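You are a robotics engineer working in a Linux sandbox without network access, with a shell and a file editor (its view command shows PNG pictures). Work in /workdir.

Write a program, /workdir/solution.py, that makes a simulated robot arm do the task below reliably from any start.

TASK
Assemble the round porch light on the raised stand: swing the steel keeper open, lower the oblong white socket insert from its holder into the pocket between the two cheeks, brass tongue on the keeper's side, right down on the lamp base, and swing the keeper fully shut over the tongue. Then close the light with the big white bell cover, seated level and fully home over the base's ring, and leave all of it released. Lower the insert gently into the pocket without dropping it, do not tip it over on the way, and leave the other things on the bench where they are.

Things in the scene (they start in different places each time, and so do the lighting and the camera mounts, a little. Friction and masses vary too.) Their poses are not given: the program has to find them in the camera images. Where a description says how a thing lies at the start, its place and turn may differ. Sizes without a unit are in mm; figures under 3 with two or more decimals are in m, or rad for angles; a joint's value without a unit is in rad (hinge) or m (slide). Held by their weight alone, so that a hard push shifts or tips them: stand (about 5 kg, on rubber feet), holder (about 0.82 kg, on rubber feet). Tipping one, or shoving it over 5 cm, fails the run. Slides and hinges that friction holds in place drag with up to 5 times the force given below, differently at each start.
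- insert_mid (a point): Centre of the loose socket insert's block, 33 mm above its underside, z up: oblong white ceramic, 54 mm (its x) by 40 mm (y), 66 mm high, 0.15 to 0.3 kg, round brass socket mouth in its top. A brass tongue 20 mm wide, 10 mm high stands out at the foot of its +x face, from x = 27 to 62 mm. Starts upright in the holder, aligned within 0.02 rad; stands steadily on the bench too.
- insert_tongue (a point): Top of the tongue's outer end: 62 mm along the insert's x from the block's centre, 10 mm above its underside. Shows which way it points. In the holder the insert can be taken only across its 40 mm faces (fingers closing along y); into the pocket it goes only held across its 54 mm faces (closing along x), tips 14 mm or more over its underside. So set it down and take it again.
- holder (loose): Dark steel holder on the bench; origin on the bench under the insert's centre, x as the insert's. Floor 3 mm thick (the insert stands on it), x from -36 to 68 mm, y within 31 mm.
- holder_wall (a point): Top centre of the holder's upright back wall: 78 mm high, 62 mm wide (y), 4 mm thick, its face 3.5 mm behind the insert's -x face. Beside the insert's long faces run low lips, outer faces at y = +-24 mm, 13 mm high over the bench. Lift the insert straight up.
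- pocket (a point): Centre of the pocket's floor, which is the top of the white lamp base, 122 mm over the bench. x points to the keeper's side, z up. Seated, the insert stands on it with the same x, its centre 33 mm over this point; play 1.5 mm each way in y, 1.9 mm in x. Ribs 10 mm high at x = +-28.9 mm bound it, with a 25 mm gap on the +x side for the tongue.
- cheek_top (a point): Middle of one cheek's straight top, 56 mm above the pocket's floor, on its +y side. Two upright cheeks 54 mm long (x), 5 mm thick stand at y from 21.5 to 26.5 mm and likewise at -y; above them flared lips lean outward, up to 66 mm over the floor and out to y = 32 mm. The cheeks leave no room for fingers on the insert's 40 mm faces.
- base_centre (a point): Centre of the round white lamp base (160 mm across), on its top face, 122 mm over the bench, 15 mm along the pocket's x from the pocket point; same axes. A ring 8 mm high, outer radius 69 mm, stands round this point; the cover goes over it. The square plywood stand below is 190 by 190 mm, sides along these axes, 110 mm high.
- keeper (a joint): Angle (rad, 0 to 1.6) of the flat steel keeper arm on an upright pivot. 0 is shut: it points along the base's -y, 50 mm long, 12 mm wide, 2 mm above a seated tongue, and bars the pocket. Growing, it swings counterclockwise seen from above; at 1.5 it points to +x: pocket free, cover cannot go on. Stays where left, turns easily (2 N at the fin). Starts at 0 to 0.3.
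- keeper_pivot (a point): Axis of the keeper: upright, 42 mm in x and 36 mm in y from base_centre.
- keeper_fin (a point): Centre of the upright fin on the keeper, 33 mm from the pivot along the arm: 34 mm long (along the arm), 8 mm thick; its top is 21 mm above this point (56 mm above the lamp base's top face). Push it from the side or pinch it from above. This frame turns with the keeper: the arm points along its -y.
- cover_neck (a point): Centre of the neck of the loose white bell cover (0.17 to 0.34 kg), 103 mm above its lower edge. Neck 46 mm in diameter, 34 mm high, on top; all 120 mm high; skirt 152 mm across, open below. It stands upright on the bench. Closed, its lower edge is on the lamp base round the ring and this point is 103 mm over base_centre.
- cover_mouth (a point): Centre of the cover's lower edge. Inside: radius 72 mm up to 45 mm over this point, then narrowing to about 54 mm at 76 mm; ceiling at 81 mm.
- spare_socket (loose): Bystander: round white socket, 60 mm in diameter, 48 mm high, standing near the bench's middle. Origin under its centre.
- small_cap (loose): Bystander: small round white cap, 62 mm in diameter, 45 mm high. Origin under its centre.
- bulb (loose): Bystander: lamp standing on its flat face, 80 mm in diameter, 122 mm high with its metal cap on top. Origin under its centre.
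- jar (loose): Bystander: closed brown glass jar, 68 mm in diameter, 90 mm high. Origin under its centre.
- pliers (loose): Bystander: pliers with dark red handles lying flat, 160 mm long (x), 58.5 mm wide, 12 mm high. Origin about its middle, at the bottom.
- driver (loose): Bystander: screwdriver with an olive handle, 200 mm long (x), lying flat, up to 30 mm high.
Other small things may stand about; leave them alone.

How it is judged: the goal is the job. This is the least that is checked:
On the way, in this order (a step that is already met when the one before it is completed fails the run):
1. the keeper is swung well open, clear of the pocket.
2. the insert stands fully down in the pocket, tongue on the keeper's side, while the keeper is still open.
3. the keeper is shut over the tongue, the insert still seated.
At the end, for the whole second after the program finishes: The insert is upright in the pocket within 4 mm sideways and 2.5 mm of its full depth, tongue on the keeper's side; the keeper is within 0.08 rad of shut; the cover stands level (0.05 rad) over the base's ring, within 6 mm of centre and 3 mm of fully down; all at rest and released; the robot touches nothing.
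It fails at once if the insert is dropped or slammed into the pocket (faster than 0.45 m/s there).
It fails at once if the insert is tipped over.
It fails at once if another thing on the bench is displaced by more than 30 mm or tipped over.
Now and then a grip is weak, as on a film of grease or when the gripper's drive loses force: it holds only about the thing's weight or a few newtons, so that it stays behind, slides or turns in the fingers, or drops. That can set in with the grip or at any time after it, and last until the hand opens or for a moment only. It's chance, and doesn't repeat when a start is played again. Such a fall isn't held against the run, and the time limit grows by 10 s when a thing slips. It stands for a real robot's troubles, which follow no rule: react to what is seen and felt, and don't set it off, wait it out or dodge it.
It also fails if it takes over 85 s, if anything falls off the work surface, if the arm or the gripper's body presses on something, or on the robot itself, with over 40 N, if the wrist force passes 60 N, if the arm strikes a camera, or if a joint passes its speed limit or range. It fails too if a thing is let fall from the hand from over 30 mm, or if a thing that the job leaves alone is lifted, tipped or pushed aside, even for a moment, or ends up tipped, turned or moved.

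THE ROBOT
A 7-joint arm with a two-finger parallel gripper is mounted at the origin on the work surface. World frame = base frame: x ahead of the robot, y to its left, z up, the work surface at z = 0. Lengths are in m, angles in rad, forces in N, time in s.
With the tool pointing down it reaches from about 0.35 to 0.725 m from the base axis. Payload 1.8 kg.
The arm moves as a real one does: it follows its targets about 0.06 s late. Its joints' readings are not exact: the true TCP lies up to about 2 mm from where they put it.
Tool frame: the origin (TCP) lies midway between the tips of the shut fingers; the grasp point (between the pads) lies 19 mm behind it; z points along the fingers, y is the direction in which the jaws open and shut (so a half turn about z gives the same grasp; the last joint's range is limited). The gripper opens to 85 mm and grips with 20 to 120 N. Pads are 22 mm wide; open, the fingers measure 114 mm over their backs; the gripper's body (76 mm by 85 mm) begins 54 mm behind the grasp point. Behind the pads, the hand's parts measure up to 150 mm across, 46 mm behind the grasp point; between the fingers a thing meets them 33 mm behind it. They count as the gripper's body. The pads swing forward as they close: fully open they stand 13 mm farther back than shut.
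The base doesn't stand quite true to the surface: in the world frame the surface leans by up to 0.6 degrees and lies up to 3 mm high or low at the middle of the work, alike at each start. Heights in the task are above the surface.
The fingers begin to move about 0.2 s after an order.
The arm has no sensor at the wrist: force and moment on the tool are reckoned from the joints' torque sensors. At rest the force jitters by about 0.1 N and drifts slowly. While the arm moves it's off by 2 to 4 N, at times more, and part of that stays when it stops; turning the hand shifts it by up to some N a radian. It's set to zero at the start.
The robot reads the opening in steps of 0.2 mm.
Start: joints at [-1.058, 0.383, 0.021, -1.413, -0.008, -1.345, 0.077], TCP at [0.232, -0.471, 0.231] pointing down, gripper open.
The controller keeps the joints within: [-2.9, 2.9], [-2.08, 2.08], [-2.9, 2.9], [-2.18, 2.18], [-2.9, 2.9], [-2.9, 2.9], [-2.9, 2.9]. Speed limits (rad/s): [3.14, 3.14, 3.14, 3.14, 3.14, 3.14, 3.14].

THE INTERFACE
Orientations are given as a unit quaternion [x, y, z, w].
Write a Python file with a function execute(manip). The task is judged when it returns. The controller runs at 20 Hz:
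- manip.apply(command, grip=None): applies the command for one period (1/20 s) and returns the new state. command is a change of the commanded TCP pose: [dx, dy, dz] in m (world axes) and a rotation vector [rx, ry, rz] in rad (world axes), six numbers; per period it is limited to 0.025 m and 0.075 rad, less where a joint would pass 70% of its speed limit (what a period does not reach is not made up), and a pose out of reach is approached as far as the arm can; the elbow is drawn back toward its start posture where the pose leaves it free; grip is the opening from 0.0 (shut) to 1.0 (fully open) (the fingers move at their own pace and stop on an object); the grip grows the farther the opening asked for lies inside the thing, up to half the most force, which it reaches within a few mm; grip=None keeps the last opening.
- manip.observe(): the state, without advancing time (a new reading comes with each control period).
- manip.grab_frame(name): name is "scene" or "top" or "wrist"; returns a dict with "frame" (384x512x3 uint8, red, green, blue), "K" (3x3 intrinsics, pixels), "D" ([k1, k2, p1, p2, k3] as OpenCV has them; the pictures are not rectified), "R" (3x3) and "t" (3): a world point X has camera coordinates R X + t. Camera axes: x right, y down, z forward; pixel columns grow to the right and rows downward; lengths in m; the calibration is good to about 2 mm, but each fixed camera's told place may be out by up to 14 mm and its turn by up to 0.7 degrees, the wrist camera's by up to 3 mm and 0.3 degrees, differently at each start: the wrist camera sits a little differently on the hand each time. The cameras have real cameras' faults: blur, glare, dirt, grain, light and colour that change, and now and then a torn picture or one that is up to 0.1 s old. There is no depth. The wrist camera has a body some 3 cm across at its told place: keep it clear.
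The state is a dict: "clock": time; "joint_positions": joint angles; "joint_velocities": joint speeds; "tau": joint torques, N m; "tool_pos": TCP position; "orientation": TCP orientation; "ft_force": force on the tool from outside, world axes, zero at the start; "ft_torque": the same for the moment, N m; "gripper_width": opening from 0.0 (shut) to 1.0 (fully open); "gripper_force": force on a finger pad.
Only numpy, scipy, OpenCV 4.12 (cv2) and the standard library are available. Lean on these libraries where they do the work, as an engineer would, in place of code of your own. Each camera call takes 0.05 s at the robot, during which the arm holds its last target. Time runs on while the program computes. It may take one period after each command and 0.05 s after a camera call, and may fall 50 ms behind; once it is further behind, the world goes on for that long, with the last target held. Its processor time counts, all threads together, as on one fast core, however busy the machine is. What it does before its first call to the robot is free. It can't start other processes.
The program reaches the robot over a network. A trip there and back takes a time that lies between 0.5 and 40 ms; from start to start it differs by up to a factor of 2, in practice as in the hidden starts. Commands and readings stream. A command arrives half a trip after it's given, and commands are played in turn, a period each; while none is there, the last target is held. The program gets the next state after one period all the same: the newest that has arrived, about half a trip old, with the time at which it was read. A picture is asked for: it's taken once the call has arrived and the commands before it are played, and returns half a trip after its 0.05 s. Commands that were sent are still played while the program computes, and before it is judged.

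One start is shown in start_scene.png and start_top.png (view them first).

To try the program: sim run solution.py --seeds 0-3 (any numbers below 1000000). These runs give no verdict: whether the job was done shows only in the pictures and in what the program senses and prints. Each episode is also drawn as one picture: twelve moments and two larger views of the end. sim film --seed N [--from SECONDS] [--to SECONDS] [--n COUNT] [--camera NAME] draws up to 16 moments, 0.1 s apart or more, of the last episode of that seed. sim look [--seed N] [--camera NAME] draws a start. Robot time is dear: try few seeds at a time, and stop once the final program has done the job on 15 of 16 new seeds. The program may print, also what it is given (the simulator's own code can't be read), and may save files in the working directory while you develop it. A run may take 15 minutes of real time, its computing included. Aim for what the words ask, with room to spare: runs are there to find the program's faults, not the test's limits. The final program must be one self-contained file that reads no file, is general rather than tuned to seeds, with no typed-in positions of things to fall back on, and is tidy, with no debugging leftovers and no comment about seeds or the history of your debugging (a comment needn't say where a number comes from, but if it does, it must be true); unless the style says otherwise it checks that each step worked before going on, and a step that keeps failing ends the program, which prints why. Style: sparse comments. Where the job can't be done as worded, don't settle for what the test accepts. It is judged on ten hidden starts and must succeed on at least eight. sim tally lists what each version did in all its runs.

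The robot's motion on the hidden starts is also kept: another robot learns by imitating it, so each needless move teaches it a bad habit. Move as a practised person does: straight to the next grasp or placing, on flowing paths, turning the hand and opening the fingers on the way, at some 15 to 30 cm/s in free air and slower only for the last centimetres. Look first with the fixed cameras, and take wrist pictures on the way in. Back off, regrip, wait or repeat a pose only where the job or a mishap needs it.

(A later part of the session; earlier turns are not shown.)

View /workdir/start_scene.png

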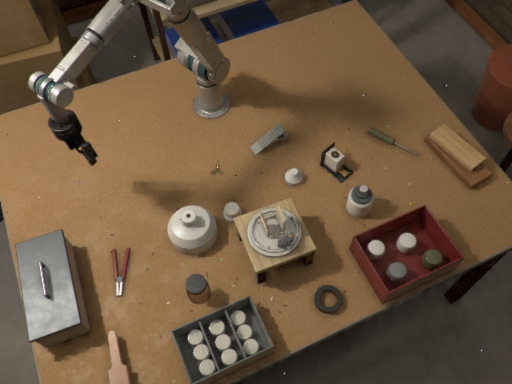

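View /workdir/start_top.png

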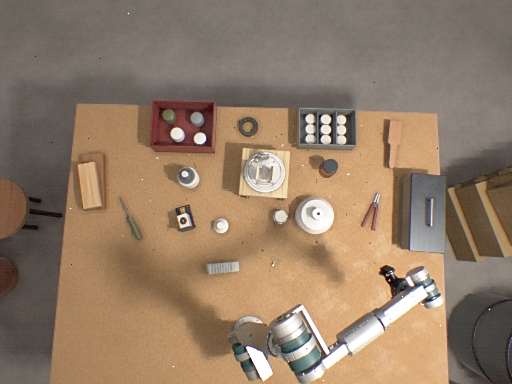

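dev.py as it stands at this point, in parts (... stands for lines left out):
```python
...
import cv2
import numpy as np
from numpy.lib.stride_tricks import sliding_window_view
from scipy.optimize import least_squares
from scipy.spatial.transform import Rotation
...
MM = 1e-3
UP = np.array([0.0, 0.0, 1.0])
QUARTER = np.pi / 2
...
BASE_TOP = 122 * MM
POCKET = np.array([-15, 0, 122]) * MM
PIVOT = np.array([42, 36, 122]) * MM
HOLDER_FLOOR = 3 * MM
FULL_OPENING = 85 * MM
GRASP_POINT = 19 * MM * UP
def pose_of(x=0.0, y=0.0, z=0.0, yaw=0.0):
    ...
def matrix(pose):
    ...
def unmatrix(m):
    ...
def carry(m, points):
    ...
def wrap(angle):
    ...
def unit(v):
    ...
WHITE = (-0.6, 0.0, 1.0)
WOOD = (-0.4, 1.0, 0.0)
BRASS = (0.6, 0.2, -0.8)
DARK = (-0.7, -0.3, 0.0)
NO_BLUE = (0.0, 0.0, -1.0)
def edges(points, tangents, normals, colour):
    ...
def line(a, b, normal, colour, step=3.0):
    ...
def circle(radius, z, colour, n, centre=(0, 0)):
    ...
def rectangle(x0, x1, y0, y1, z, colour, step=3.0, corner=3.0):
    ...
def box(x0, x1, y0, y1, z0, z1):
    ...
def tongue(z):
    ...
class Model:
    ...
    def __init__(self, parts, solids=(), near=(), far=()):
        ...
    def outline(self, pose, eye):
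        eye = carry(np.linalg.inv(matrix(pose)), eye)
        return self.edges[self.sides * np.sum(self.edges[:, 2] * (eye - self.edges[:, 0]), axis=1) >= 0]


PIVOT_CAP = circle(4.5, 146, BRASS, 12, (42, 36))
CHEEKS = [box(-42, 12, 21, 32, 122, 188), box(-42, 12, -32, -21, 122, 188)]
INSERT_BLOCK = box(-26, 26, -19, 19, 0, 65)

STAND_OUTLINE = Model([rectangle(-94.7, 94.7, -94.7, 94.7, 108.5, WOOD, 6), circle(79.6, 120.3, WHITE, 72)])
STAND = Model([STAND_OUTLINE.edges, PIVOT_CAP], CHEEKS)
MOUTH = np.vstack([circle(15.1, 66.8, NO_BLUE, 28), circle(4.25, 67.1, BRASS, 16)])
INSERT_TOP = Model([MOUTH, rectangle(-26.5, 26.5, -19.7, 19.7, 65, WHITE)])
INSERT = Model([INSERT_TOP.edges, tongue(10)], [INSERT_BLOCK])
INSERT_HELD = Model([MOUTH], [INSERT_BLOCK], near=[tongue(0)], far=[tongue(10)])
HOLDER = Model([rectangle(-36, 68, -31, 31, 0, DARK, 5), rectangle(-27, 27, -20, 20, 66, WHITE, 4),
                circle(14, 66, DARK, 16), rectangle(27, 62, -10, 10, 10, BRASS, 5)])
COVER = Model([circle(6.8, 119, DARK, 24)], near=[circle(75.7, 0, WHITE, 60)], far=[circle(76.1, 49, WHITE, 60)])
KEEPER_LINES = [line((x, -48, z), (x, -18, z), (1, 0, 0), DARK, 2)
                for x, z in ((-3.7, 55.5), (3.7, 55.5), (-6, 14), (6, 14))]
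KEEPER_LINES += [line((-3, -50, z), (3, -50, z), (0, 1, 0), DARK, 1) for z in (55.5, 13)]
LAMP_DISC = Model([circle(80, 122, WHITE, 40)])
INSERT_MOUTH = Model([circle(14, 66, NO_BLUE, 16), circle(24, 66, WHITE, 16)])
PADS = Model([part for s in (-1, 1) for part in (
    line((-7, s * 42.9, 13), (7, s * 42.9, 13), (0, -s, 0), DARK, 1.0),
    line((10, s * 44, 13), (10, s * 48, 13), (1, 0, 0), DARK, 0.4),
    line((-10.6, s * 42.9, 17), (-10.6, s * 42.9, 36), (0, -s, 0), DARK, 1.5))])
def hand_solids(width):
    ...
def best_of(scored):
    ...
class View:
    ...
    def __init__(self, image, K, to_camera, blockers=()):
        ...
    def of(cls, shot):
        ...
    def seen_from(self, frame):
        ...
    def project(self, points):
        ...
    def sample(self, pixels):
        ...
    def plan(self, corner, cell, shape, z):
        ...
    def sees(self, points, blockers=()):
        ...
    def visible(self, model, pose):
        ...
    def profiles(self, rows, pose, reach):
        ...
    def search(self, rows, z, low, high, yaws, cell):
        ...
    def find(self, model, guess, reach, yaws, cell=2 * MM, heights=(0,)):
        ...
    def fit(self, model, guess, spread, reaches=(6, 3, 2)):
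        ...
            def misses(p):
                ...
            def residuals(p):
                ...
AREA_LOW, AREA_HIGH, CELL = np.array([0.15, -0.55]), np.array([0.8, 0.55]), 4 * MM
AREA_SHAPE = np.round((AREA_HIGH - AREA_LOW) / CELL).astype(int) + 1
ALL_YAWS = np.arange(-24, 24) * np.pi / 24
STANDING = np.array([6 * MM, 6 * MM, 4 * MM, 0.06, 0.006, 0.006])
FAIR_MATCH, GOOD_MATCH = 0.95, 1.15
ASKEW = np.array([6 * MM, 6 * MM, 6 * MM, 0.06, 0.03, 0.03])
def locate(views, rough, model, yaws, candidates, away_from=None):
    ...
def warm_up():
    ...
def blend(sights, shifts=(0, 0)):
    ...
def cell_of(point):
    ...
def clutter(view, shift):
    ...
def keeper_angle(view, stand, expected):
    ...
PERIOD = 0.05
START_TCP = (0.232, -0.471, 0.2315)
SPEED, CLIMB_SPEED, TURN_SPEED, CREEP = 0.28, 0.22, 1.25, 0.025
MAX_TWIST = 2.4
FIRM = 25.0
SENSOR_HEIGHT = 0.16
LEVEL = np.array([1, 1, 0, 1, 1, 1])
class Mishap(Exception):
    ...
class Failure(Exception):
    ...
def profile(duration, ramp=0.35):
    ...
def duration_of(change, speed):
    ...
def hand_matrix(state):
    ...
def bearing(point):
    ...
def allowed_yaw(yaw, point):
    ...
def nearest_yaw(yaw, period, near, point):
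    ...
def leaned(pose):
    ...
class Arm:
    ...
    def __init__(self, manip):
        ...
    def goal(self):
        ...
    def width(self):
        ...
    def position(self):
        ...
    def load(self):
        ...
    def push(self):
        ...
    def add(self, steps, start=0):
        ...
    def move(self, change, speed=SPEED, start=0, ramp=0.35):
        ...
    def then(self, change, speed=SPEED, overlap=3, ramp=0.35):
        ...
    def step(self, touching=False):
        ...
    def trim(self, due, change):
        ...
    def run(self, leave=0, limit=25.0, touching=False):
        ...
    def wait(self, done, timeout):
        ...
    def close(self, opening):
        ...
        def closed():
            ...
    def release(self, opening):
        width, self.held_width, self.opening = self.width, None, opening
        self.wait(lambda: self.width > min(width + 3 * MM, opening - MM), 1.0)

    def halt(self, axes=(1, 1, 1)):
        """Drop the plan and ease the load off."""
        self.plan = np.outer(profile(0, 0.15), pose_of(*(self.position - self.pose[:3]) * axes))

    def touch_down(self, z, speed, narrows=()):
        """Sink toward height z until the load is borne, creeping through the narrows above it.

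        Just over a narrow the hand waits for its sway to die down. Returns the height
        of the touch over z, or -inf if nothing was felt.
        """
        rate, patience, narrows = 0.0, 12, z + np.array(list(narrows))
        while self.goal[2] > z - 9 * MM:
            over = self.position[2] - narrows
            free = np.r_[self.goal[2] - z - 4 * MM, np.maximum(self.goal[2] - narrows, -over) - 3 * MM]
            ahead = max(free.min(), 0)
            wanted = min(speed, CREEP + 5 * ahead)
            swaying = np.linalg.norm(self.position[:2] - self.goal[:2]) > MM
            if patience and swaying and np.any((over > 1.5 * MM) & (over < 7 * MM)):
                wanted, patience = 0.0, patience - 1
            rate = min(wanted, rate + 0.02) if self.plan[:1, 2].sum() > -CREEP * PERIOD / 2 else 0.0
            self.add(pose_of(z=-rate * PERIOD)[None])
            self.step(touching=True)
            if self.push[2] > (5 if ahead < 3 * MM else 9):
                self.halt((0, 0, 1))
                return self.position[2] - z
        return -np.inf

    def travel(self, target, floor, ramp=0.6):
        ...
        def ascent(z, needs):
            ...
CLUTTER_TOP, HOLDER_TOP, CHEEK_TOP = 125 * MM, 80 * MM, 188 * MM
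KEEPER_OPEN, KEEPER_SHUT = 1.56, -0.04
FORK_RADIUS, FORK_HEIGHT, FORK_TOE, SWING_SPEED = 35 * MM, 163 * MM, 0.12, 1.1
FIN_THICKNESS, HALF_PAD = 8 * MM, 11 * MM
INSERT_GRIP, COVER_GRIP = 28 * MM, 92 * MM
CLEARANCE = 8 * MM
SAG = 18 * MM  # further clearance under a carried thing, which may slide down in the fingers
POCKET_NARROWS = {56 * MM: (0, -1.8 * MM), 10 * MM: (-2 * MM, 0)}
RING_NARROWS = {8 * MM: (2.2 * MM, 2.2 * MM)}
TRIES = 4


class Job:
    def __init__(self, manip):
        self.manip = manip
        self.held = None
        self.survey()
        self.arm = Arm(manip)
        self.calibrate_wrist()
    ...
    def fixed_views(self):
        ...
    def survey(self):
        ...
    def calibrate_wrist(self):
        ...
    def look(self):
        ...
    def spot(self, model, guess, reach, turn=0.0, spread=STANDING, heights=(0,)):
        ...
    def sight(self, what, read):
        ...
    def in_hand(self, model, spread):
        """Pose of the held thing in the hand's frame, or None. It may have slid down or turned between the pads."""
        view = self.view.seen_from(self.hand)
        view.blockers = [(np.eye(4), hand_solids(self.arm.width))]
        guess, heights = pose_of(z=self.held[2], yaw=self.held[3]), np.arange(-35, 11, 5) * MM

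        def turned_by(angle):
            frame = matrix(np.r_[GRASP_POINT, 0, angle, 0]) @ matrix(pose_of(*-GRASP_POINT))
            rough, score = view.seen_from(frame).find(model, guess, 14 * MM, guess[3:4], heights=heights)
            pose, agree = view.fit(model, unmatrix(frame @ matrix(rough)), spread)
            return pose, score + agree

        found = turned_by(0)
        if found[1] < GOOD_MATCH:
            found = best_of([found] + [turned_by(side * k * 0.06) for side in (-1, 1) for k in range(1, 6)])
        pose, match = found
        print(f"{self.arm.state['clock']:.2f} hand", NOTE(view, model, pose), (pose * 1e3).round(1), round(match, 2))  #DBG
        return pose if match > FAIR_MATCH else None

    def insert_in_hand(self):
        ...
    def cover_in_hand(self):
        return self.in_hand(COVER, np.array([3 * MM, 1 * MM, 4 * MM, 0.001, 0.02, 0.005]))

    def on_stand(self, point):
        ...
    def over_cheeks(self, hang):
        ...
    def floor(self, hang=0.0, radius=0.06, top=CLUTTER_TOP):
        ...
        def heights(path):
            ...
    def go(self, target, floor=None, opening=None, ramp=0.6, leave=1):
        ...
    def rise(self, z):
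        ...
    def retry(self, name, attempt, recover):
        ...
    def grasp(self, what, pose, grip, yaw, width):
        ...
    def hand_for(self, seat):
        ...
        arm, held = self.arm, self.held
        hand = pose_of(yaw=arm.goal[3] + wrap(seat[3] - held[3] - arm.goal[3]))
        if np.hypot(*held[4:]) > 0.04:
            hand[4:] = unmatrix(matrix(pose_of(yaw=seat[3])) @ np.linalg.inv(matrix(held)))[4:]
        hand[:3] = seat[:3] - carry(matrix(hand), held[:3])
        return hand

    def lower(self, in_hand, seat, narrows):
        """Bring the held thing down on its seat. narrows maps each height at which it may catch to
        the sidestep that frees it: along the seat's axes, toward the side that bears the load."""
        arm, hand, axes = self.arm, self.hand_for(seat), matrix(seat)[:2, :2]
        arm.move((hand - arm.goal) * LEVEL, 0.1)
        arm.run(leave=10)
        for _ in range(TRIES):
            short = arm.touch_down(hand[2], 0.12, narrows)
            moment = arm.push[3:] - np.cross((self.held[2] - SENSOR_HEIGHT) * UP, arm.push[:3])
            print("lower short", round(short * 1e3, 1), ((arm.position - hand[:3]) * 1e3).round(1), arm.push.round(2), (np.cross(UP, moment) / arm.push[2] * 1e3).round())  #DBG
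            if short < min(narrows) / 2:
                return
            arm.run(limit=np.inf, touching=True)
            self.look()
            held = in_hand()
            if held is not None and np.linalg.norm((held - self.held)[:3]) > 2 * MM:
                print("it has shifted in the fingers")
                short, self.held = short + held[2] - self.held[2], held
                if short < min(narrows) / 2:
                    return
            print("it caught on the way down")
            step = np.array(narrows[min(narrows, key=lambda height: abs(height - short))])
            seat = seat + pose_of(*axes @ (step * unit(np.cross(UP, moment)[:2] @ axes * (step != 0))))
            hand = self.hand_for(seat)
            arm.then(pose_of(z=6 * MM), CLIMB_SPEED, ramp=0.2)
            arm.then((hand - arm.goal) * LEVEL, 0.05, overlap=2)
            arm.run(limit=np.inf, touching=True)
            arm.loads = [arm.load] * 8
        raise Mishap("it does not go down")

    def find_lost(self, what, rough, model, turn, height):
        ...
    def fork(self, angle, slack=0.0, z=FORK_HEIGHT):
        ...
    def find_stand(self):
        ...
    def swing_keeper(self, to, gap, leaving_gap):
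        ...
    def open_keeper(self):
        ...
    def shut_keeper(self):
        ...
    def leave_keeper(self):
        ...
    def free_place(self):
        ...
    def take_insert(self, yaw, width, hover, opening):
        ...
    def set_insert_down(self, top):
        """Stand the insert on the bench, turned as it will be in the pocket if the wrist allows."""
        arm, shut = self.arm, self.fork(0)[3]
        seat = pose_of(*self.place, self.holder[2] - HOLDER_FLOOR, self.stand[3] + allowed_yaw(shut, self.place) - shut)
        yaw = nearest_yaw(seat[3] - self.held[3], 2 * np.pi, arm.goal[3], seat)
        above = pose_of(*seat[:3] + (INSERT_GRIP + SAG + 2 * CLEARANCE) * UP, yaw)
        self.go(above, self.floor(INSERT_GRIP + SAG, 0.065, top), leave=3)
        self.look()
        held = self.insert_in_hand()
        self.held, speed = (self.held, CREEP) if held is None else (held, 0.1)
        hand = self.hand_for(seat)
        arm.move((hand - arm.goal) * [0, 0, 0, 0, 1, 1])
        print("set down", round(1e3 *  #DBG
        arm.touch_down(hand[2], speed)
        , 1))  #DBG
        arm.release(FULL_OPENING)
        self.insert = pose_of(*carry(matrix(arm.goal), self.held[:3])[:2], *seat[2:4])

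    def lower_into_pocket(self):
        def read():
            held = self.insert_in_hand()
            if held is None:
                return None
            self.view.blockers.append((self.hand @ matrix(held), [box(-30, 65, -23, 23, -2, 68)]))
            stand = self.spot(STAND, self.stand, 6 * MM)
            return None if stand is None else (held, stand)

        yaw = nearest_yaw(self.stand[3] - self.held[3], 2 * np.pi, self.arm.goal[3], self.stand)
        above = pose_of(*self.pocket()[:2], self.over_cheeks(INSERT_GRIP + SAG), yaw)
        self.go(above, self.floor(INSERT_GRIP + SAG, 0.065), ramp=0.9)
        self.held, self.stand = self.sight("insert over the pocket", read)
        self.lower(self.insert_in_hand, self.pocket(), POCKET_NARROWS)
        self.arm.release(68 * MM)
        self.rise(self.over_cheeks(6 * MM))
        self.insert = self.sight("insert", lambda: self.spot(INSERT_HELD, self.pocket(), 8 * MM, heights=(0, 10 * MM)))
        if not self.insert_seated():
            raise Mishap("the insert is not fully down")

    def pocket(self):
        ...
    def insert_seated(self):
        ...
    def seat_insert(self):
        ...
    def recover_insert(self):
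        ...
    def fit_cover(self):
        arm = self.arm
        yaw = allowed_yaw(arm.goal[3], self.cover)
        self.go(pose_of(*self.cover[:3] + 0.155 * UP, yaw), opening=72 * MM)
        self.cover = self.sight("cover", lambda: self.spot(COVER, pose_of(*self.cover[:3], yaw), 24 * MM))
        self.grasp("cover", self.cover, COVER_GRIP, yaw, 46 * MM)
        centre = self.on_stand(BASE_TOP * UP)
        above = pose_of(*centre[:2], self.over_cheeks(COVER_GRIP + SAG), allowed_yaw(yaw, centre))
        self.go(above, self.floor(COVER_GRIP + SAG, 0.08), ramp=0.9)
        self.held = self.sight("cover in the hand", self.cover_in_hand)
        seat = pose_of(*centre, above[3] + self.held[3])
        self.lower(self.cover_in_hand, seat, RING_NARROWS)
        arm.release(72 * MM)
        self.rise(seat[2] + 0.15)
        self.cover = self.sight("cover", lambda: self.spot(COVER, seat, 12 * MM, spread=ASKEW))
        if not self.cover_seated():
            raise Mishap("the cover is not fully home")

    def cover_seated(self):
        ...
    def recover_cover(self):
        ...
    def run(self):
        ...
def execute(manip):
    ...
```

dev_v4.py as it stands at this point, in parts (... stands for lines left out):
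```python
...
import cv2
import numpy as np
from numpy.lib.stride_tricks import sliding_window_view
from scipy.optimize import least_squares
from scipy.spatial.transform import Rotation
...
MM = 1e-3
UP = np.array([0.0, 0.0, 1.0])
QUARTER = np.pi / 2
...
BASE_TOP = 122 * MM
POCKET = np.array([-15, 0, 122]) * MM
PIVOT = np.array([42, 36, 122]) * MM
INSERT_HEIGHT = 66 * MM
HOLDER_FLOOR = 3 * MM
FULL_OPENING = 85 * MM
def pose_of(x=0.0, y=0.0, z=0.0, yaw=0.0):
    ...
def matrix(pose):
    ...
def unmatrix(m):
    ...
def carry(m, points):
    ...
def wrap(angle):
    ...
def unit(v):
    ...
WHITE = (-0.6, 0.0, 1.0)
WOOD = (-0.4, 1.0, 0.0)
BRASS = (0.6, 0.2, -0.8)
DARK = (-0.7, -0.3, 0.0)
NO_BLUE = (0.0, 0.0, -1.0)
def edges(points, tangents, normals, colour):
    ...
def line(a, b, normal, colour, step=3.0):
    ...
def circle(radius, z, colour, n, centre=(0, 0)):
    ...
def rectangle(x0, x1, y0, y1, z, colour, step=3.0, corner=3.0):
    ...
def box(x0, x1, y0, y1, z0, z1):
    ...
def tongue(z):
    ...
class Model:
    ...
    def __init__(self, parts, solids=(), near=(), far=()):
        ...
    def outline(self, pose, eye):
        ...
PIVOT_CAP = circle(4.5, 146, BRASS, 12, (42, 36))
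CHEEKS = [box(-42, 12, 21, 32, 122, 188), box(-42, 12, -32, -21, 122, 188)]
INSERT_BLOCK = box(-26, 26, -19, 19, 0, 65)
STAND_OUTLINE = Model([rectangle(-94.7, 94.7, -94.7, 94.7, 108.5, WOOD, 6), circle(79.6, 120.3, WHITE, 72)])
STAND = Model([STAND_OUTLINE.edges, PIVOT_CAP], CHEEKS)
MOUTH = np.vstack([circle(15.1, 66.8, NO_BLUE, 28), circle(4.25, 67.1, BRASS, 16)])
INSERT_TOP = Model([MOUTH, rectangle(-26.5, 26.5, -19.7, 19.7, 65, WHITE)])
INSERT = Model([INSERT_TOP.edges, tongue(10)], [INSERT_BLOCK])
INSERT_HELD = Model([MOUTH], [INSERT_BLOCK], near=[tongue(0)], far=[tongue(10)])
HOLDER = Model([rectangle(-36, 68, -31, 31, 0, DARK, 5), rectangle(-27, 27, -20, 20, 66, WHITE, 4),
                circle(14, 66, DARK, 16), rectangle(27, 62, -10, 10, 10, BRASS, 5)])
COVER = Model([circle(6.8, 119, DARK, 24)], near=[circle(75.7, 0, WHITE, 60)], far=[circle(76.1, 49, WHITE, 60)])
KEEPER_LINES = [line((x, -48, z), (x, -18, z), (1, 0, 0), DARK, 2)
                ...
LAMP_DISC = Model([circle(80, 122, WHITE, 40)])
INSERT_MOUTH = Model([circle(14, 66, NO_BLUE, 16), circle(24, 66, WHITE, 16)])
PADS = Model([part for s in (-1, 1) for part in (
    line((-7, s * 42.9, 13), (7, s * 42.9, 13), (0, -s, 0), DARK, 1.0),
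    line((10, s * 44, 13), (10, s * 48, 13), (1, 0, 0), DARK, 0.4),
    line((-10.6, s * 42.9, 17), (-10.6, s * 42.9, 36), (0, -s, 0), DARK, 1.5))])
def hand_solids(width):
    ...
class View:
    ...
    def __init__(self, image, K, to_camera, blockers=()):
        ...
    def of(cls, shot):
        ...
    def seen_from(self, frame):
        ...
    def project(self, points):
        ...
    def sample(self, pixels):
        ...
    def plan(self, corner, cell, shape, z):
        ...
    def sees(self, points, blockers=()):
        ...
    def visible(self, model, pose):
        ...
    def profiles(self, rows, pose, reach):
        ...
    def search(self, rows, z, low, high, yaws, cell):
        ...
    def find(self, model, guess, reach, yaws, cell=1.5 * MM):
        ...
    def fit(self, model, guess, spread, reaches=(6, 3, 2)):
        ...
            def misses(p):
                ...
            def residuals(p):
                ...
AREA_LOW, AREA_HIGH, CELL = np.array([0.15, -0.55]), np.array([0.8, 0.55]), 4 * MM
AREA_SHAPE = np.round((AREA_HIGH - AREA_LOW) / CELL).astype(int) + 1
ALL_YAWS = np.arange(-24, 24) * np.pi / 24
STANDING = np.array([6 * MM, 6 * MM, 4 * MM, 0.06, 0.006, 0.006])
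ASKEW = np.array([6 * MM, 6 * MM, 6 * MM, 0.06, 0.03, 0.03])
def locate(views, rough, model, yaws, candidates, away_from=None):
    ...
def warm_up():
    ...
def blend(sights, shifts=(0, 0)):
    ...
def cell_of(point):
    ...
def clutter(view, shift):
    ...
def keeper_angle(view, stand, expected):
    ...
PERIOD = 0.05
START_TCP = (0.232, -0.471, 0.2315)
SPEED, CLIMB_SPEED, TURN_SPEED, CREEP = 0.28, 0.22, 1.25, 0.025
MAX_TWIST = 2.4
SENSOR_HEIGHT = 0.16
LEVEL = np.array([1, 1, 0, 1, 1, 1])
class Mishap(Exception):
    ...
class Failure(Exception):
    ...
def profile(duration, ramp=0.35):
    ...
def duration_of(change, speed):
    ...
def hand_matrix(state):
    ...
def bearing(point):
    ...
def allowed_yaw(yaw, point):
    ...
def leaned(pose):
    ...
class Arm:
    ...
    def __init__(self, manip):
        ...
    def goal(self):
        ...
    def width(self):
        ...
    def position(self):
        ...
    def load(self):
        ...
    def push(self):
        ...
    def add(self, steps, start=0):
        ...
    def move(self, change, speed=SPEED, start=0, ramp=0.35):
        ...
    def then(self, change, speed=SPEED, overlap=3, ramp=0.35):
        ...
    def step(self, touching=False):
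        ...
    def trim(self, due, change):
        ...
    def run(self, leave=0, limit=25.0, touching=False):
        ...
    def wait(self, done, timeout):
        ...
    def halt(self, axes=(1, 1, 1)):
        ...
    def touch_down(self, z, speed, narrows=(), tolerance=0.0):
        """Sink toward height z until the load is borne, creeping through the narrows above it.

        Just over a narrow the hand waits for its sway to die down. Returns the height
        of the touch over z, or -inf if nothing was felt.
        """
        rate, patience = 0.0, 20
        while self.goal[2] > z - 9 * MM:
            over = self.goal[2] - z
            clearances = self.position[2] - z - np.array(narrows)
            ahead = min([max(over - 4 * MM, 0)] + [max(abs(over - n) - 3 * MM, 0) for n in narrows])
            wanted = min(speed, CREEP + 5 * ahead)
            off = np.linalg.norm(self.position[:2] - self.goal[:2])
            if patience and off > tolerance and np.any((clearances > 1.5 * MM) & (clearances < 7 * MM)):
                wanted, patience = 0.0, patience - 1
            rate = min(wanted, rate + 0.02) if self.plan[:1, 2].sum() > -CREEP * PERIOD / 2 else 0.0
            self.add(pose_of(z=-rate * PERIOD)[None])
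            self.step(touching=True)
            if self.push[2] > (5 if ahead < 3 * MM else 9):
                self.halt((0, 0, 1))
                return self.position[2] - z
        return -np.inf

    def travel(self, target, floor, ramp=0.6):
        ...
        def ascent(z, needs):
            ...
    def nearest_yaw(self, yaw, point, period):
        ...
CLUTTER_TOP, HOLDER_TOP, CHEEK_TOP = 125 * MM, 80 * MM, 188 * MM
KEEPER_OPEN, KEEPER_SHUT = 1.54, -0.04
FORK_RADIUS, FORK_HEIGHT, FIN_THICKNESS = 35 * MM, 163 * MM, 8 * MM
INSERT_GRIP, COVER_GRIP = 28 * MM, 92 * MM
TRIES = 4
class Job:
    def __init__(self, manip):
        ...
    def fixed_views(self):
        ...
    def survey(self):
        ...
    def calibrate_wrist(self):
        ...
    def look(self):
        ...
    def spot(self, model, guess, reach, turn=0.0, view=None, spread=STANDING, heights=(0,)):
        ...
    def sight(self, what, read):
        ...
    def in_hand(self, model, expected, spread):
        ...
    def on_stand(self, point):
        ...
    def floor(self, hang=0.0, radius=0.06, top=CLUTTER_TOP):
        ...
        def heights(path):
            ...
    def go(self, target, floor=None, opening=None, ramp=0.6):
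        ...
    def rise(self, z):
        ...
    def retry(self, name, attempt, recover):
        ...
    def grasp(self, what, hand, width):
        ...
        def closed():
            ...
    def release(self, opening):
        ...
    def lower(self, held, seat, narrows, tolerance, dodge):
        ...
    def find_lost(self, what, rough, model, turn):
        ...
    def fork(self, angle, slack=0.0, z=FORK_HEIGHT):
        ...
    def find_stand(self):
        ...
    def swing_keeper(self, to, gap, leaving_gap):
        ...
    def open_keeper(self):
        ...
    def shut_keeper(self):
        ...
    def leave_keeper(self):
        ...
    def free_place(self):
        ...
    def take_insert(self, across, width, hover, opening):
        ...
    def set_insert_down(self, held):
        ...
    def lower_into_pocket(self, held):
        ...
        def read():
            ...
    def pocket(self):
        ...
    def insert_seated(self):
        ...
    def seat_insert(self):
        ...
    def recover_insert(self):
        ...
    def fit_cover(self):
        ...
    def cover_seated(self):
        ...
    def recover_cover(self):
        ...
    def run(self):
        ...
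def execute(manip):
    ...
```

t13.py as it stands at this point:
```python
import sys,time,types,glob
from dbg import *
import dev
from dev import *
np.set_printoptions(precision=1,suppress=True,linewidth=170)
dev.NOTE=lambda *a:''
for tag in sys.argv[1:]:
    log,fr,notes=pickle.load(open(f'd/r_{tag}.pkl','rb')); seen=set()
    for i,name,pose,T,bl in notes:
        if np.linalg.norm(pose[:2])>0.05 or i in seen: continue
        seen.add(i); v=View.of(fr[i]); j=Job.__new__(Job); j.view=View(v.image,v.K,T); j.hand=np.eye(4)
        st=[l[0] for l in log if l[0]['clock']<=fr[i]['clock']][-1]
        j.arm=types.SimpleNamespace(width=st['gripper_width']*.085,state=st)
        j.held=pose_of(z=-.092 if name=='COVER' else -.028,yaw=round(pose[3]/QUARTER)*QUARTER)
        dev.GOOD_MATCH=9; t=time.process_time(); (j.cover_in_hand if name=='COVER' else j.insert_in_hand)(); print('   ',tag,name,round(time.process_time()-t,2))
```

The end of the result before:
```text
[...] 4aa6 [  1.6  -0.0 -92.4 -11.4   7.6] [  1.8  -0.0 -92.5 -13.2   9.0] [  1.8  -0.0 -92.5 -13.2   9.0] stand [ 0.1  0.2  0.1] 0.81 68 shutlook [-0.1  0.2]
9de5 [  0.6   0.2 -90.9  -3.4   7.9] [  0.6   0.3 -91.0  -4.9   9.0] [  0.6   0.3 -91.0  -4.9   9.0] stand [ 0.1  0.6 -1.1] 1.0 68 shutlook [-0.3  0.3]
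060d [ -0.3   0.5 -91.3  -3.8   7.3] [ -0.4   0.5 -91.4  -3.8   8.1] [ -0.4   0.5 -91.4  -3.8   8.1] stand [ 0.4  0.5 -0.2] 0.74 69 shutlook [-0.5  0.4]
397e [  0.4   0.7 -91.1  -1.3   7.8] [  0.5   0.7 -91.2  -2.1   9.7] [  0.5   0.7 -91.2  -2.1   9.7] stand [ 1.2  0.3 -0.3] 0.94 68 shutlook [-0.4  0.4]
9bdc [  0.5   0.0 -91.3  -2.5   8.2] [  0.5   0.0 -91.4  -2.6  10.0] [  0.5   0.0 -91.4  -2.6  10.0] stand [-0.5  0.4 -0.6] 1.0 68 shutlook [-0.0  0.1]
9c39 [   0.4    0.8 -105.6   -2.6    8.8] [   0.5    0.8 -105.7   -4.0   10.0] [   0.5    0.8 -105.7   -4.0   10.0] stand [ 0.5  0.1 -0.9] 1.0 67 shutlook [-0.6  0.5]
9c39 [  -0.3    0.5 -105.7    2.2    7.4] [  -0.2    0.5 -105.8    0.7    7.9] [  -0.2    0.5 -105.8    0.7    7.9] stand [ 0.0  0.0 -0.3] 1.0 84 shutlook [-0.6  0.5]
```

```bash
cd /workdir && sim film --seed 13 --from 55.2 --to 57.4 --n 12 --camera wrist; python3 - <<'E'
import pickle,numpy as np
np.set_printoptions(precision=2,suppress=True,sign=' ',floatmode='fixed',linewidth=170)
for tag,spans in (('9487',[(29.95,30.55),(30.8,31.4),(31.9,32.4)]),('b162',[(30.3,31.2)]),('3646',[(29.0,29.8)])):
  log,fr,n=pickle.load(open(f'/workdir/d/r_{tag}.pkl','rb'))
  for a,b in spans:
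    L=[l for l in log if a<l[0]['clock']<b]; W=np.array([np.r_[l[0]['ft_force'],l[0]['ft_torque']] for l in L]); W-=np.median(W[:4],0); print(tag)
    for l,w in zip(L,W): print('%.2f'%l[0]['clock'],np.array(l[0]['tool_pos'])*1e3,w)
E
```

```text
picture: /workdir/pics/part_1_13.png
9487
29.96 [618.58 -71.64 233.02] [-0.54  0.70  0.63  0.07  0.08  0.01]
30.01 [618.47 -71.42 228.92] [ 1.09  0.27 -0.60  0.03 -0.17  0.02]
30.06 [618.48 -71.49 225.99] [ 0.20 -1.05 -0.28 -0.20 -0.01 -0.04]
30.11 [618.50 -71.78 223.87] [-0.20 -0.27  0.28 -0.03  0.01 -0.01]
30.16 [618.53 -72.00 222.31] [ 0.89  0.71  0.64  0.11 -0.16  0.05]
30.21 [618.56 -72.08 221.06] [-0.08  0.40  0.42  0.08  0.01  0.02]
30.26 [618.44 -72.34 220.52] [ 0.51  0.74  4.25  0.20  0.05  0.04]
30.31 [618.22 -72.76 220.20] [ 1.77 -0.20  6.95  0.20 -0.06  0.02]
30.36 [617.66 -72.35 218.87] [ 0.39  0.46 -0.22  0.06 -0.06  0.04]
30.41 [617.23 -71.65 216.93] [ 0.38  0.12 -1.26  0.02 -0.06  0.03]
30.46 [617.55 -71.59 217.44] [ 0.93 -0.13  0.23 -0.05 -0.17  0.01]
30.51 [617.57 -72.19 218.50] [ 1.03 -0.19 -0.36 -0.04 -0.14  0.02]
9487
30.81 [616.22 -71.36 223.77] [ 0.31  0.32  0.06  0.04 -0.08  0.03]
30.86 [616.66 -70.71 223.67] [ 0.32  0.23  0.13  0.01 -0.06  0.01]
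30.91 [617.39 -70.43 222.80] [-0.31 -0.50 -0.06 -0.10  0.06 -0.02]
30.96 [618.01 -69.93 221.53] [-0.74 -0.23 -1.29 -0.01  0.19 -0.01]
31.01 [618.33 -69.16 220.55] [ 1.59  0.47  1.61  0.01 -0.07 -0.03]
31.06 [618.24 -68.79 220.27] [ 0.96  0.23  3.44 -0.00  0.05 -0.04]
31.11 [618.38 -67.95 219.64] [ 0.82  1.99  6.44  0.12  0.23 -0.03]
31.16 [618.15 -68.22 219.34] [ 1.30  2.02  7.86  0.11  0.05  0.00]
31.21 [618.01 -68.55 219.27] [ 1.57  1.64  5.77  0.10 -0.01  0.03]
31.26 [617.69 -68.76 219.56] [ 3.27  0.93  2.15 -0.02 -0.37  0.04]
31.31 [616.17 -69.36 220.07] [ 1.61  0.53 -0.89  0.05 -0.28  0.09]
31.36 [614.94 -69.22 220.94] [ 0.04  0.31 -0.94  0.06  0.03  0.02]
9487
31.91 [615.65 -71.73 219.27] [ 0.45 -0.77 -0.29 -0.12 -0.02 -0.00]
31.96 [615.59 -71.61 218.16] [-0.00 -0.21 -0.62 -0.03  0.03  0.00]
32.01 [615.56 -71.58 217.17] [ 0.00  0.46  0.29  0.04 -0.04  0.02]
32.06 [615.51 -71.73 216.00] [-0.35  0.21  0.60  0.03  0.02 -0.00]
32.11 [615.53 -71.79 214.45] [ 0.38 -0.44  0.16 -0.09 -0.14 -0.02]
32.16 [615.70 -71.66 213.20] [ 0.66 -0.04  5.87  0.01  0.20 -0.06]
32.21 [615.70 -71.66 213.13] [-0.12  0.10  7.91  0.12  0.40 -0.06]
32.26 [615.70 -71.73 213.11] [ 0.19  0.11  7.61  0.15  0.36 -0.05]
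32.31 [615.64 -71.72 213.17] [ 2.13  0.33  5.62  0.12 -0.18 -0.03]
32.36 [615.51 -71.85 213.29] [ 2.59  0.37  3.26  0.07 -0.51 -0.02]
b162
30.34 [ 623.80   54.35  226.02] [-0.60  0.38 -0.73  0.06  0.23  0.12]
30.39 [ 623.87   54.18  223.93] [ 0.19  0.05  0.30  0.00 -0.14 -0.03]
30.44 [ 623.89   54.08  222.35] [-0.19 -0.47  0.04 -0.13  0.06 -0.05]
30.49 [ 623.93   53.97  221.15] [ 0.27 -0.05 -0.04 -0.00 -0.06  0.03]
30.54 [ 623.96   53.98  219.98] [-0.10  0.28  1.26  0.02  0.34  0.09]
30.59 [ 623.84   53.64  219.71] [-0.05  0.26  4.14  0.14  0.29  0.08]
30.64 [ 623.83   53.35  219.40] [ 0.40 -0.36  7.89  0.11  0.47 -0.00]
30.69 [ 623.76   53.12  219.10] [-0.19 -0.38  8.61  0.18  0.78  0.06]
30.74 [ 623.63   53.40  218.80] [-0.46  0.14  3.25  0.22  0.88  0.21]
30.79 [ 622.42   54.00  217.30] [-1.24 -0.94 -2.54 -0.28  0.47 -0.01]
30.84 [ 622.21   54.16  218.03] [-1.18 -0.29 -1.64 -0.21  0.60  0.04]
30.89 [ 622.44   53.65  219.99] [ 0.30 -1.03 -0.57 -0.40  0.21 -0.14]
30.94 [ 622.09   53.43  220.71] [ 0.04 -0.47 -2.24 -0.38  0.55 -0.03]
30.99 [ 621.48   53.92  220.87] [-0.55 -0.49 -2.84 -0.38  0.60 -0.04]
31.04 [ 621.35   54.40  221.53] [-0.03  0.85 -0.44  0.16  0.09  0.10]
31.09 [ 621.54   54.07  222.20] [-1.48 -0.22 -0.53 -0.12  0.63  0.14]
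31.14 [ 621.51   54.22  222.56] [-1.39 -0.32 -0.66 -0.19  0.58  0.10]
31.19 [ 621.35   54.99  222.79] [-1.48  0.12 -1.03 -0.07  0.65  0.14]
3646
29.01 [634.86 -26.70 205.94] [ 0.45  0.13 -0.09  0.01 -0.00 -0.07]
29.06 [634.98 -27.03 205.30] [ 0.32 -0.13 -0.50 -0.04 -0.02 -0.03]
29.11 [634.89 -27.08 204.24] [-0.32 -0.45  0.09 -0.01  0.01  0.03]
29.16 [634.81 -27.70 203.73] [-1.72  0.40  2.34  0.09  0.00  0.27]
29.21 [634.65 -28.55 203.29] [-1.38  1.04  3.67  0.02 -0.00  0.22]
29.26 [634.43 -29.90 202.42] [-0.78 -0.14  2.60 -0.28  0.02  0.13]
29.31 [634.25 -31.13 201.55] [-1.51 -0.72  2.24 -0.38  0.11  0.21]
29.36 [634.16 -31.59 201.05] [-2.61 -0.10  8.44  0.08  0.33  0.17]
29.41 [634.24 -31.56 201.01] [-3.43 -0.15 12.90  0.03  0.61  0.15]
29.46 [634.25 -31.53 200.96] [-3.15  0.64 12.43 -0.04  0.57  0.19]
29.51 [634.17 -31.54 201.06] [-0.70 -0.37  9.14 -0.04  0.09  0.08]
29.56 [634.17 -31.46 201.18] [-0.09 -0.70  6.46 -0.21 -0.01  0.04]
29.66 [634.18 -31.49 201.19] [ 0.11 -0.65  6.07 -0.25 -0.00  0.02]
29.71 [634.20 -31.45 201.23] [-0.07 -0.90  4.70 -0.30 -0.00  0.02]
29.76 [634.22 -31.39 201.42] [-0.09 -0.54  1.22 -0.36 -0.03  0.03]
```

View /workdir/pics/part_1_13.png

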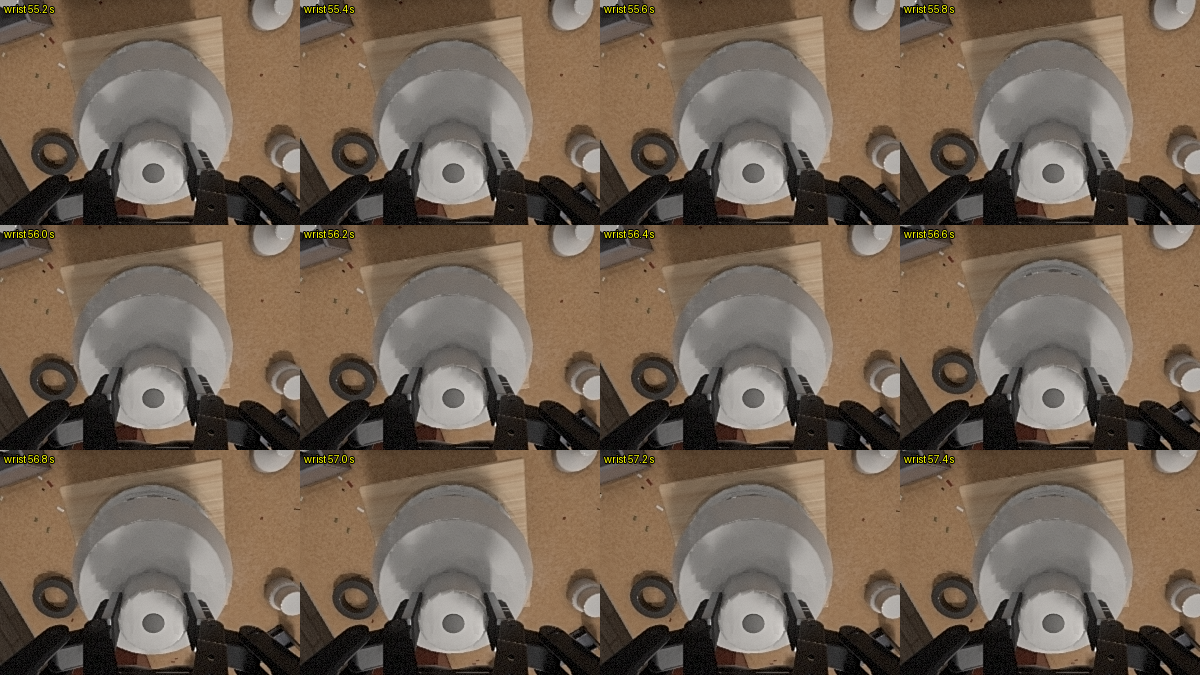

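```bash
cd /workdir && sed -i 's/^M={k.*/M={k:Model([circle(6.8,119,DARK,24),arcs(76.1,49,k,125)]) for k in (35,45)}/' t14.py && python3 t14.py | cut -c1-125
```

```text
9487 [  0.2   0.8 -92.2   0.3   7.5] [ -0.0   0.9 -92.2   2.0   9.7] [ -0.0   0.9 -92.2   2.2  10.0] stand [ 1.3  0.5  0.2] 0
fc36 [ -0.1   0.1 -91.6  -4.9   6.4] [ -0.3   0.1 -91.7  -3.3   8.5] [ -0.3   0.1 -91.7  -3.1   8.5] stand [ 0.4 -0.3 -0.2] 0
09ff [  0.3   0.8 -91.5  -1.9   8.3] [  0.2   0.8 -91.6  -1.8   9.5] [  0.2   0.7 -91.5  -1.4   9.4] stand [-0.1 -0.1 -0.4] 0
ecb6 [  0.8   0.8 -91.0  -1.9   8.7] [  0.7   0.8 -91.0  -0.9   9.9] [  0.6   0.8 -91.0  -0.2   9.9] stand [ 0.5 -0.0 -0.6] 1
b162 [  0.4   0.6 -91.4  -2.0   8.2] [  0.3   0.6 -91.7  -3.0   9.7] [  0.3   0.6 -91.7  -3.4   9.7] stand [ 1.4  0.0 -0.2] 0
3355 [  0.0   0.8 -91.2   1.5   7.7] [  0.1   0.7 -91.5  -0.5   9.5] [ -0.1   0.7 -91.5   0.6   9.6] stand [ 1.0  0.9 -0.7] 0
4aa6 [  1.6  -0.0 -92.4 -11.4   7.6] [  1.7  -0.0 -92.5 -12.6   9.5] [  1.6  -0.0 -92.5 -11.8   9.4] stand [ 0.1  0.2  0.1] 0
9de5 [  0.6   0.2 -90.9  -3.4   7.9] [  0.5   0.2 -91.0  -3.4   9.3] [  0.4   0.2 -91.0  -2.8   9.3] stand [ 0.1  0.6 -1.1] 1
060d [ -0.3   0.5 -91.3  -3.8   7.3] [ -0.5   0.6 -91.4  -3.2   9.3] [ -0.6   0.6 -91.4  -2.5   9.4] stand [ 0.4  0.5 -0.2] 0
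397e [  0.4   0.7 -91.1  -1.3   7.8] [  0.3   0.7 -91.2  -0.8  10.0] [  0.3   0.7 -91.2  -0.9  10.0] stand [ 1.2  0.3 -0.3] 0
9bdc [  0.5   0.0 -91.3  -2.5   8.2] [  0.4   0.0 -91.4  -1.6  10.0] [  0.4   0.0 -91.4  -1.6  10.0] stand [-0.5  0.4 -0.6] 1
9c39 [   0.4    0.8 -105.6   -2.6    8.8] [   0.3    0.8 -105.7   -2.8   10.0] [   0.3    0.8 -105.7   -2.2   10.0] stand [ 0
9c39 [  -0.3    0.5 -105.7    2.2    7.4] [  -0.2    0.5 -105.8    0.9    9.9] [  -0.3    0.6 -105.8    1.8    9.9] stand [ 0
```

```bash
cd /workdir && python3 - <<'E'
s=open('dev.py').read()
def R(a,b):
    global s
    assert s.count(a)==1,(s.count(a),a); s=s.replace(a,b)
def B(a,b,new):
    global s
    i=s.index(a); j=s.index(b,i); s=s[:i]+new+s[j:]
B("COVER = Model(","KEEPER_LINES =",'''NECK_HOLE, SKIRT_TOP = circle(6.8, 119, DARK, 24), circle(76.1, 49, WHITE, 120)
COVER = Model([NECK_HOLE], near=[circle(75.7, 0, WHITE, 60)], far=[SKIRT_TOP[::2]])
# Only the flanks of a held cover show well: its near edge has the white lamp base behind it.
COVER_HELD = Model([NECK_HOLE, SKIRT_TOP[15:42], SKIRT_TOP[79:106]])
''')
R("self.in_hand(COVER, ","self.in_hand(COVER_HELD, ")
B("        found = turned_by(0)",'        print(f"{self.arm.state[\'clock\']:.2f} hand','''        pose, match = turned_by(0)
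        if match < GOOD_MATCH:
            turned = best_of(turned_by(side * k * 0.06) for side in (-1, 1) for k in range(1, 6))
            if turned[1] > GOOD_MATCH:
                pose, match = turned
''')
R("speed, narrows=())","speed, narrows=(), force=5.0)")
R("self.push[2] > (5 if ahead < 3 * MM else 9)","self.push[2] > (force if ahead < 3 * MM else 10)")
R("np.array(list(narrows))","np.array(narrows)")
B("POCKET_NARROWS =","TRIES = 4","CHEEK_HEIGHT, RIB_HEIGHT, RING_HEIGHT = 56 * MM, 10 * MM, 8 * MM\n")
R('''class Job:''','''def off_pocket_edge(offset, loaded, height):
    """Step away from the cheek or the rib that bears the insert."""
    axis = [0, 1] if height > CHEEK_HEIGHT / 2 else [1, 0]
    return offset - 1.8 * MM * np.sign(loaded) * axis


def off_ring(offset, loaded, _height):
    """Step toward the side on which the ring bears the cover; if that fails, try the other thirds."""
    if offset.any():
        return matrix(pose_of(yaw=2 * np.pi / 3))[:2, :2] @ offset
    return 2.2 * MM * unit(loaded)


class Job:''')
B("    def lower(self","        arm.move((hand",'''    def lower(self, in_hand, seat, narrows, force, sidestep):
        """Bring the held thing down on its seat. If it catches at one of the narrows, the wrist moment
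        tells which side is loaded, and sidestep() gives the offset for the next try, in the seat's axes."""
        arm, hand = self.arm, self.hand_for(seat)
        axes, offset = matrix(seat)[:2, :2], np.zeros(2)
''')
R("0.12, narrows)","0.12, narrows, force)")
B("            step = np.array(narrows","            arm.then(pose_of(z=6",'''            offset = sidestep(offset, np.cross(UP, moment)[:2] @ axes, short)
            hand = self.hand_for(seat + pose_of(*axes @ offset))
''')
R("POCKET_NARROWS)","(CHEEK_HEIGHT, RIB_HEIGHT), 5, off_pocket_edge)")
R("RING_NARROWS)","(RING_HEIGHT,), 10, off_ring)")
open('dev.py','w').write(s)
E
sed -i "s/name=='COVER'/name.startswith('COVER')/g" t13.py; python3 t13.py 9c39 9de5 060d fc36 3646| paste - - | cut -c1-130 | head -24
cat > inj_d.txt <<'E'

# fault injection: aimed off
_lower=Job.lower
def lower(self,in_hand,seat,narrows,*a):
    off=carry(matrix(pose_of(yaw=self.stand[3])),[0,3*MM,0] if len(narrows)==1 else [2.5*MM,-2.5*MM,0])
    _lower(self,in_hand,seat+pose_of(*off),narrows,*a)
Job.lower=lower
E
cat dev.py logger.txt inj_d.txt > inj_d.py; sim run inj_d.py --seeds 13 | tee -a runs.txt
```

```text
12.65 hand  [ -1.3   0.  -49.    0.6  11.1   0.5] 1.48	    9c39 INSERT_HELD 0.48
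18.16 hand  [  -2.     0.1  -46.1 1571.    -2.3    8. ] 1.65	    9c39 INSERT_HELD 0.49
20.46 hand  [  -2.5    0.   -46.  1572.1   -1.4   14.6] 1.57	    9c39 INSERT_HELD 0.53
31.18 hand  [   0.3    0.8 -105.7    0.    -2.3    6.7] 1.79	    9c39 COVER 0.4
32.98 hand  [  -0.3    0.5 -105.9   -0.     1.7    4.6] 1.78	    9c39 COVER 0.41
11.48 hand  [ -1.6  -0.  -27.7  -1.4  16.4   0. ] 1.25	    9de5 INSERT_HELD 0.49
17.89 hand  [  -1.1   -0.2  -28.1 1570.5    2.6    6.3] 1.68	    9de5 INSERT_HELD 0.53
31.26 hand  [  0.4   0.2 -91.    0.   -2.8   2.1] 1.62	    9de5 COVER 0.42
11.37 hand  [ -1.8   0.7 -27.4   2.2  10.7   8.6] 1.35	    060d INSERT_HELD 0.47
17.27 hand  [  -1.1   -0.3  -27.5 1570.9    4.9    9.7] 1.47	    060d INSERT_HELD 0.47
29.99 hand  [ -0.6   0.6 -91.4   0.   -2.1   4.1] 1.64	    060d COVER 0.46
18.10 hand  [  -0.6   -0.2  -26.5 1571.1    4.6   11.9] 1.44	    fc36 INSERT_HELD 0.56
30.78 hand  [ -0.5   0.2 -91.7  -0.    1.9   0.5] 1.65	    fc36 COVER 0.39
14.28 hand  [ -0.3   0.4 -27.8   7.1   6.    5.7] 1.65	    3646 INSERT_HELD 0.6
20.19 hand  [  -1.3   -0.   -25.3 1571.6    2.1   12.6] 1.37	    3646 INSERT_HELD 0.57
23.15 hand  [  -2.    -0.1  -25.9 1571.6    1.3   14.9] 1.47	    3646 INSERT_HELD 0.59
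27.95 hand  [  -0.3   -0.2  -27.9 1569.7    5.8    6.1] 1.54	    3646 INSERT_HELD 0.54
29.56 hand  [  -7.6    2.4  -35.4 1572.1   -3.    11.9] 0.78	    3646 INSERT_HELD 0.53
30.51 hand  [   0.9   -0.3  -27.8 1570.8    4.5    4.8] 0.85	    3646 INSERT_HELD 0.54
32.62 hand  [   0.2   -0.2  -28.1 1570.7    3.5   11.4] 0.87	    3646 INSERT_HELD 0.52
34.57 hand  [   0.9   -0.3  -27.7 1570.8    4.9    6.1] 0.87	    3646 INSERT_HELD 0.57
37.17 hand  [   1.9    0.   -26.3 1570.9    0.8    9.8] 0.83	    3646 INSERT_HELD 0.58
37.17 hand  [   1.9    0.   -26.3 1570.9    0.7    9.2] 0.84	    3646 INSERT_HELD 0.63
37.17 hand  [   1.7    0.   -26.5 1570.9    0.5    9.2] 0.84	    3646 INSERT_HELD 0.52
seed 13: ran (37.06 s, 0.25 s of it while the program computed)
  peaks (forces smoothed over 0.04 s; joint_speed as a share of its limit): {'wrist_N': 12.88, 'joint_speed': 0.47}
  printed:
    pads [ 0.3 -2.3  1.7 -0.3 -0.  -0. ] 0.9594594594594594 [ 75.3  -0.3 143.7]
    3.26 spot STAND_OUTLINE [ 648.9  -30.8   -2.1 -148.6   -4.9    2.8] [ -7.5  -4.7  -2.1 -17.7] 0.57 0.83
       fin 0.0 3.37 2.57 expected 0.15
    place [0.586 0.194] 0.08150079 False
    swing lag 2.0 lead 15.3 1.2
    6.57 spot STAND [ 650.4  -29.8   -2.7 -151.5   -8.5    1.1] [ 1.5  1.1 -0.6 -2.8] 0.41 0.89
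       fin 1.58 3.26 2.61 expected 1.52
    keeper 1.58
    8.52 spot INSERT [472.1 270.2   0.5 369.   -5.2   0.1] [ -0.2   1.3   0.5 -23.7] 0.74 0.99
    grasp insert 39.2 63 [-0.9 -0.8 -0.7]
    11.57 hand INSERT_HELD [ -0.4   0.1 -27.6   1.2   5.1   1.6] 1.64
    set down -0.2
    14.38 spot INSERT [ 585.9  192.4   -2.5 -137.5    2.    -0.4] [ 0.3 -1.7 -0.  11.2] 0.68 0.93
    grasp insert 53.0 65 [-0.1 -0.4 -2.2]
    17.48 hand INSERT_HELD [  -0.4   -0.1  -24.3 1571.4    3.1   11.8] 1.41
    17.48 spot STAND [ 648.1  -31.4   -3.2 -146.4    1.2    1.2] [-0.7 -0.5 -1.1  2.2] 0.41 0.75
    lower short 57.6 [ 0.9  0.2 57.6] [-0.19  1.3   5.24 -0.1   0.04  0.07] [ -2. -64.   0.]
    18.53 hand INSERT_HELD [  -0.8   -0.1  -24.5 1571.     3.6   11.3] 1.5
    it caught on the way down
    lower short 11.5 [ 0.5 -0.8 11.5] [-0.09 -0.67  5.02  0.06 -0.04 -0.07] [11. 37. -0.]
    20.93 hand INSERT_HELD [  -0.8   -0.2  -24.6 1571.6    3.8   10.7] 1.49
    it caught on the way down
    lower short 1.7 [ 0.5 -0.5  1.7] [ 1.86  0.58  5.9  -0.06  0.09 -0.22] [-74. -28.   0.]
    23.49 spot INSERT_HELD [ 634.2  -30.5  119.2 -165.3    3.3    1.4] [  0.8  -1.2   0.4 -18.9] 0.68 0.82
    swing lag 0.7 lead 4.2 5.1
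    27.89 spot STAND [ 648.4  -30.5   -2.2 -151.    -2.7    3.8] [ 0.2  0.8  1.  -4.6] 0.6 0.8
       fin -0.02 4.24 2.46 expected -0.02
    keeper -0.02
    29.54 spot COVER [  476.4  -247.2    -2.9 -1876.3    -1.      2.4] [ 0.1 -0.2 -2.9 -0. ] 0.81 0.96
    grasp cover 44.5 50 [ 0.4  0.2 -0.5]
    32.95 hand COVER_HELD [  0.3   0.2 -91.3  -0.   -0.4   1.3] 1.76
    lower short 1.7 [ 0.1 -2.4  1.7] [ 1.22  0.22 12.96  0.21  1.05 -0.23] [-104.   12.    0.]
    35.70 spot COVER [  648.3   -30.6   120.4 -1876.4     4.2     1.5] [ 0.1  0.9  1.6 -0.1] 0.76 0.78
    done: insert seated, keeper shut, cover home
    LOG fd39
seed 13 drawn, picture: /workdir/pics/film_36_13.png
1 run
```

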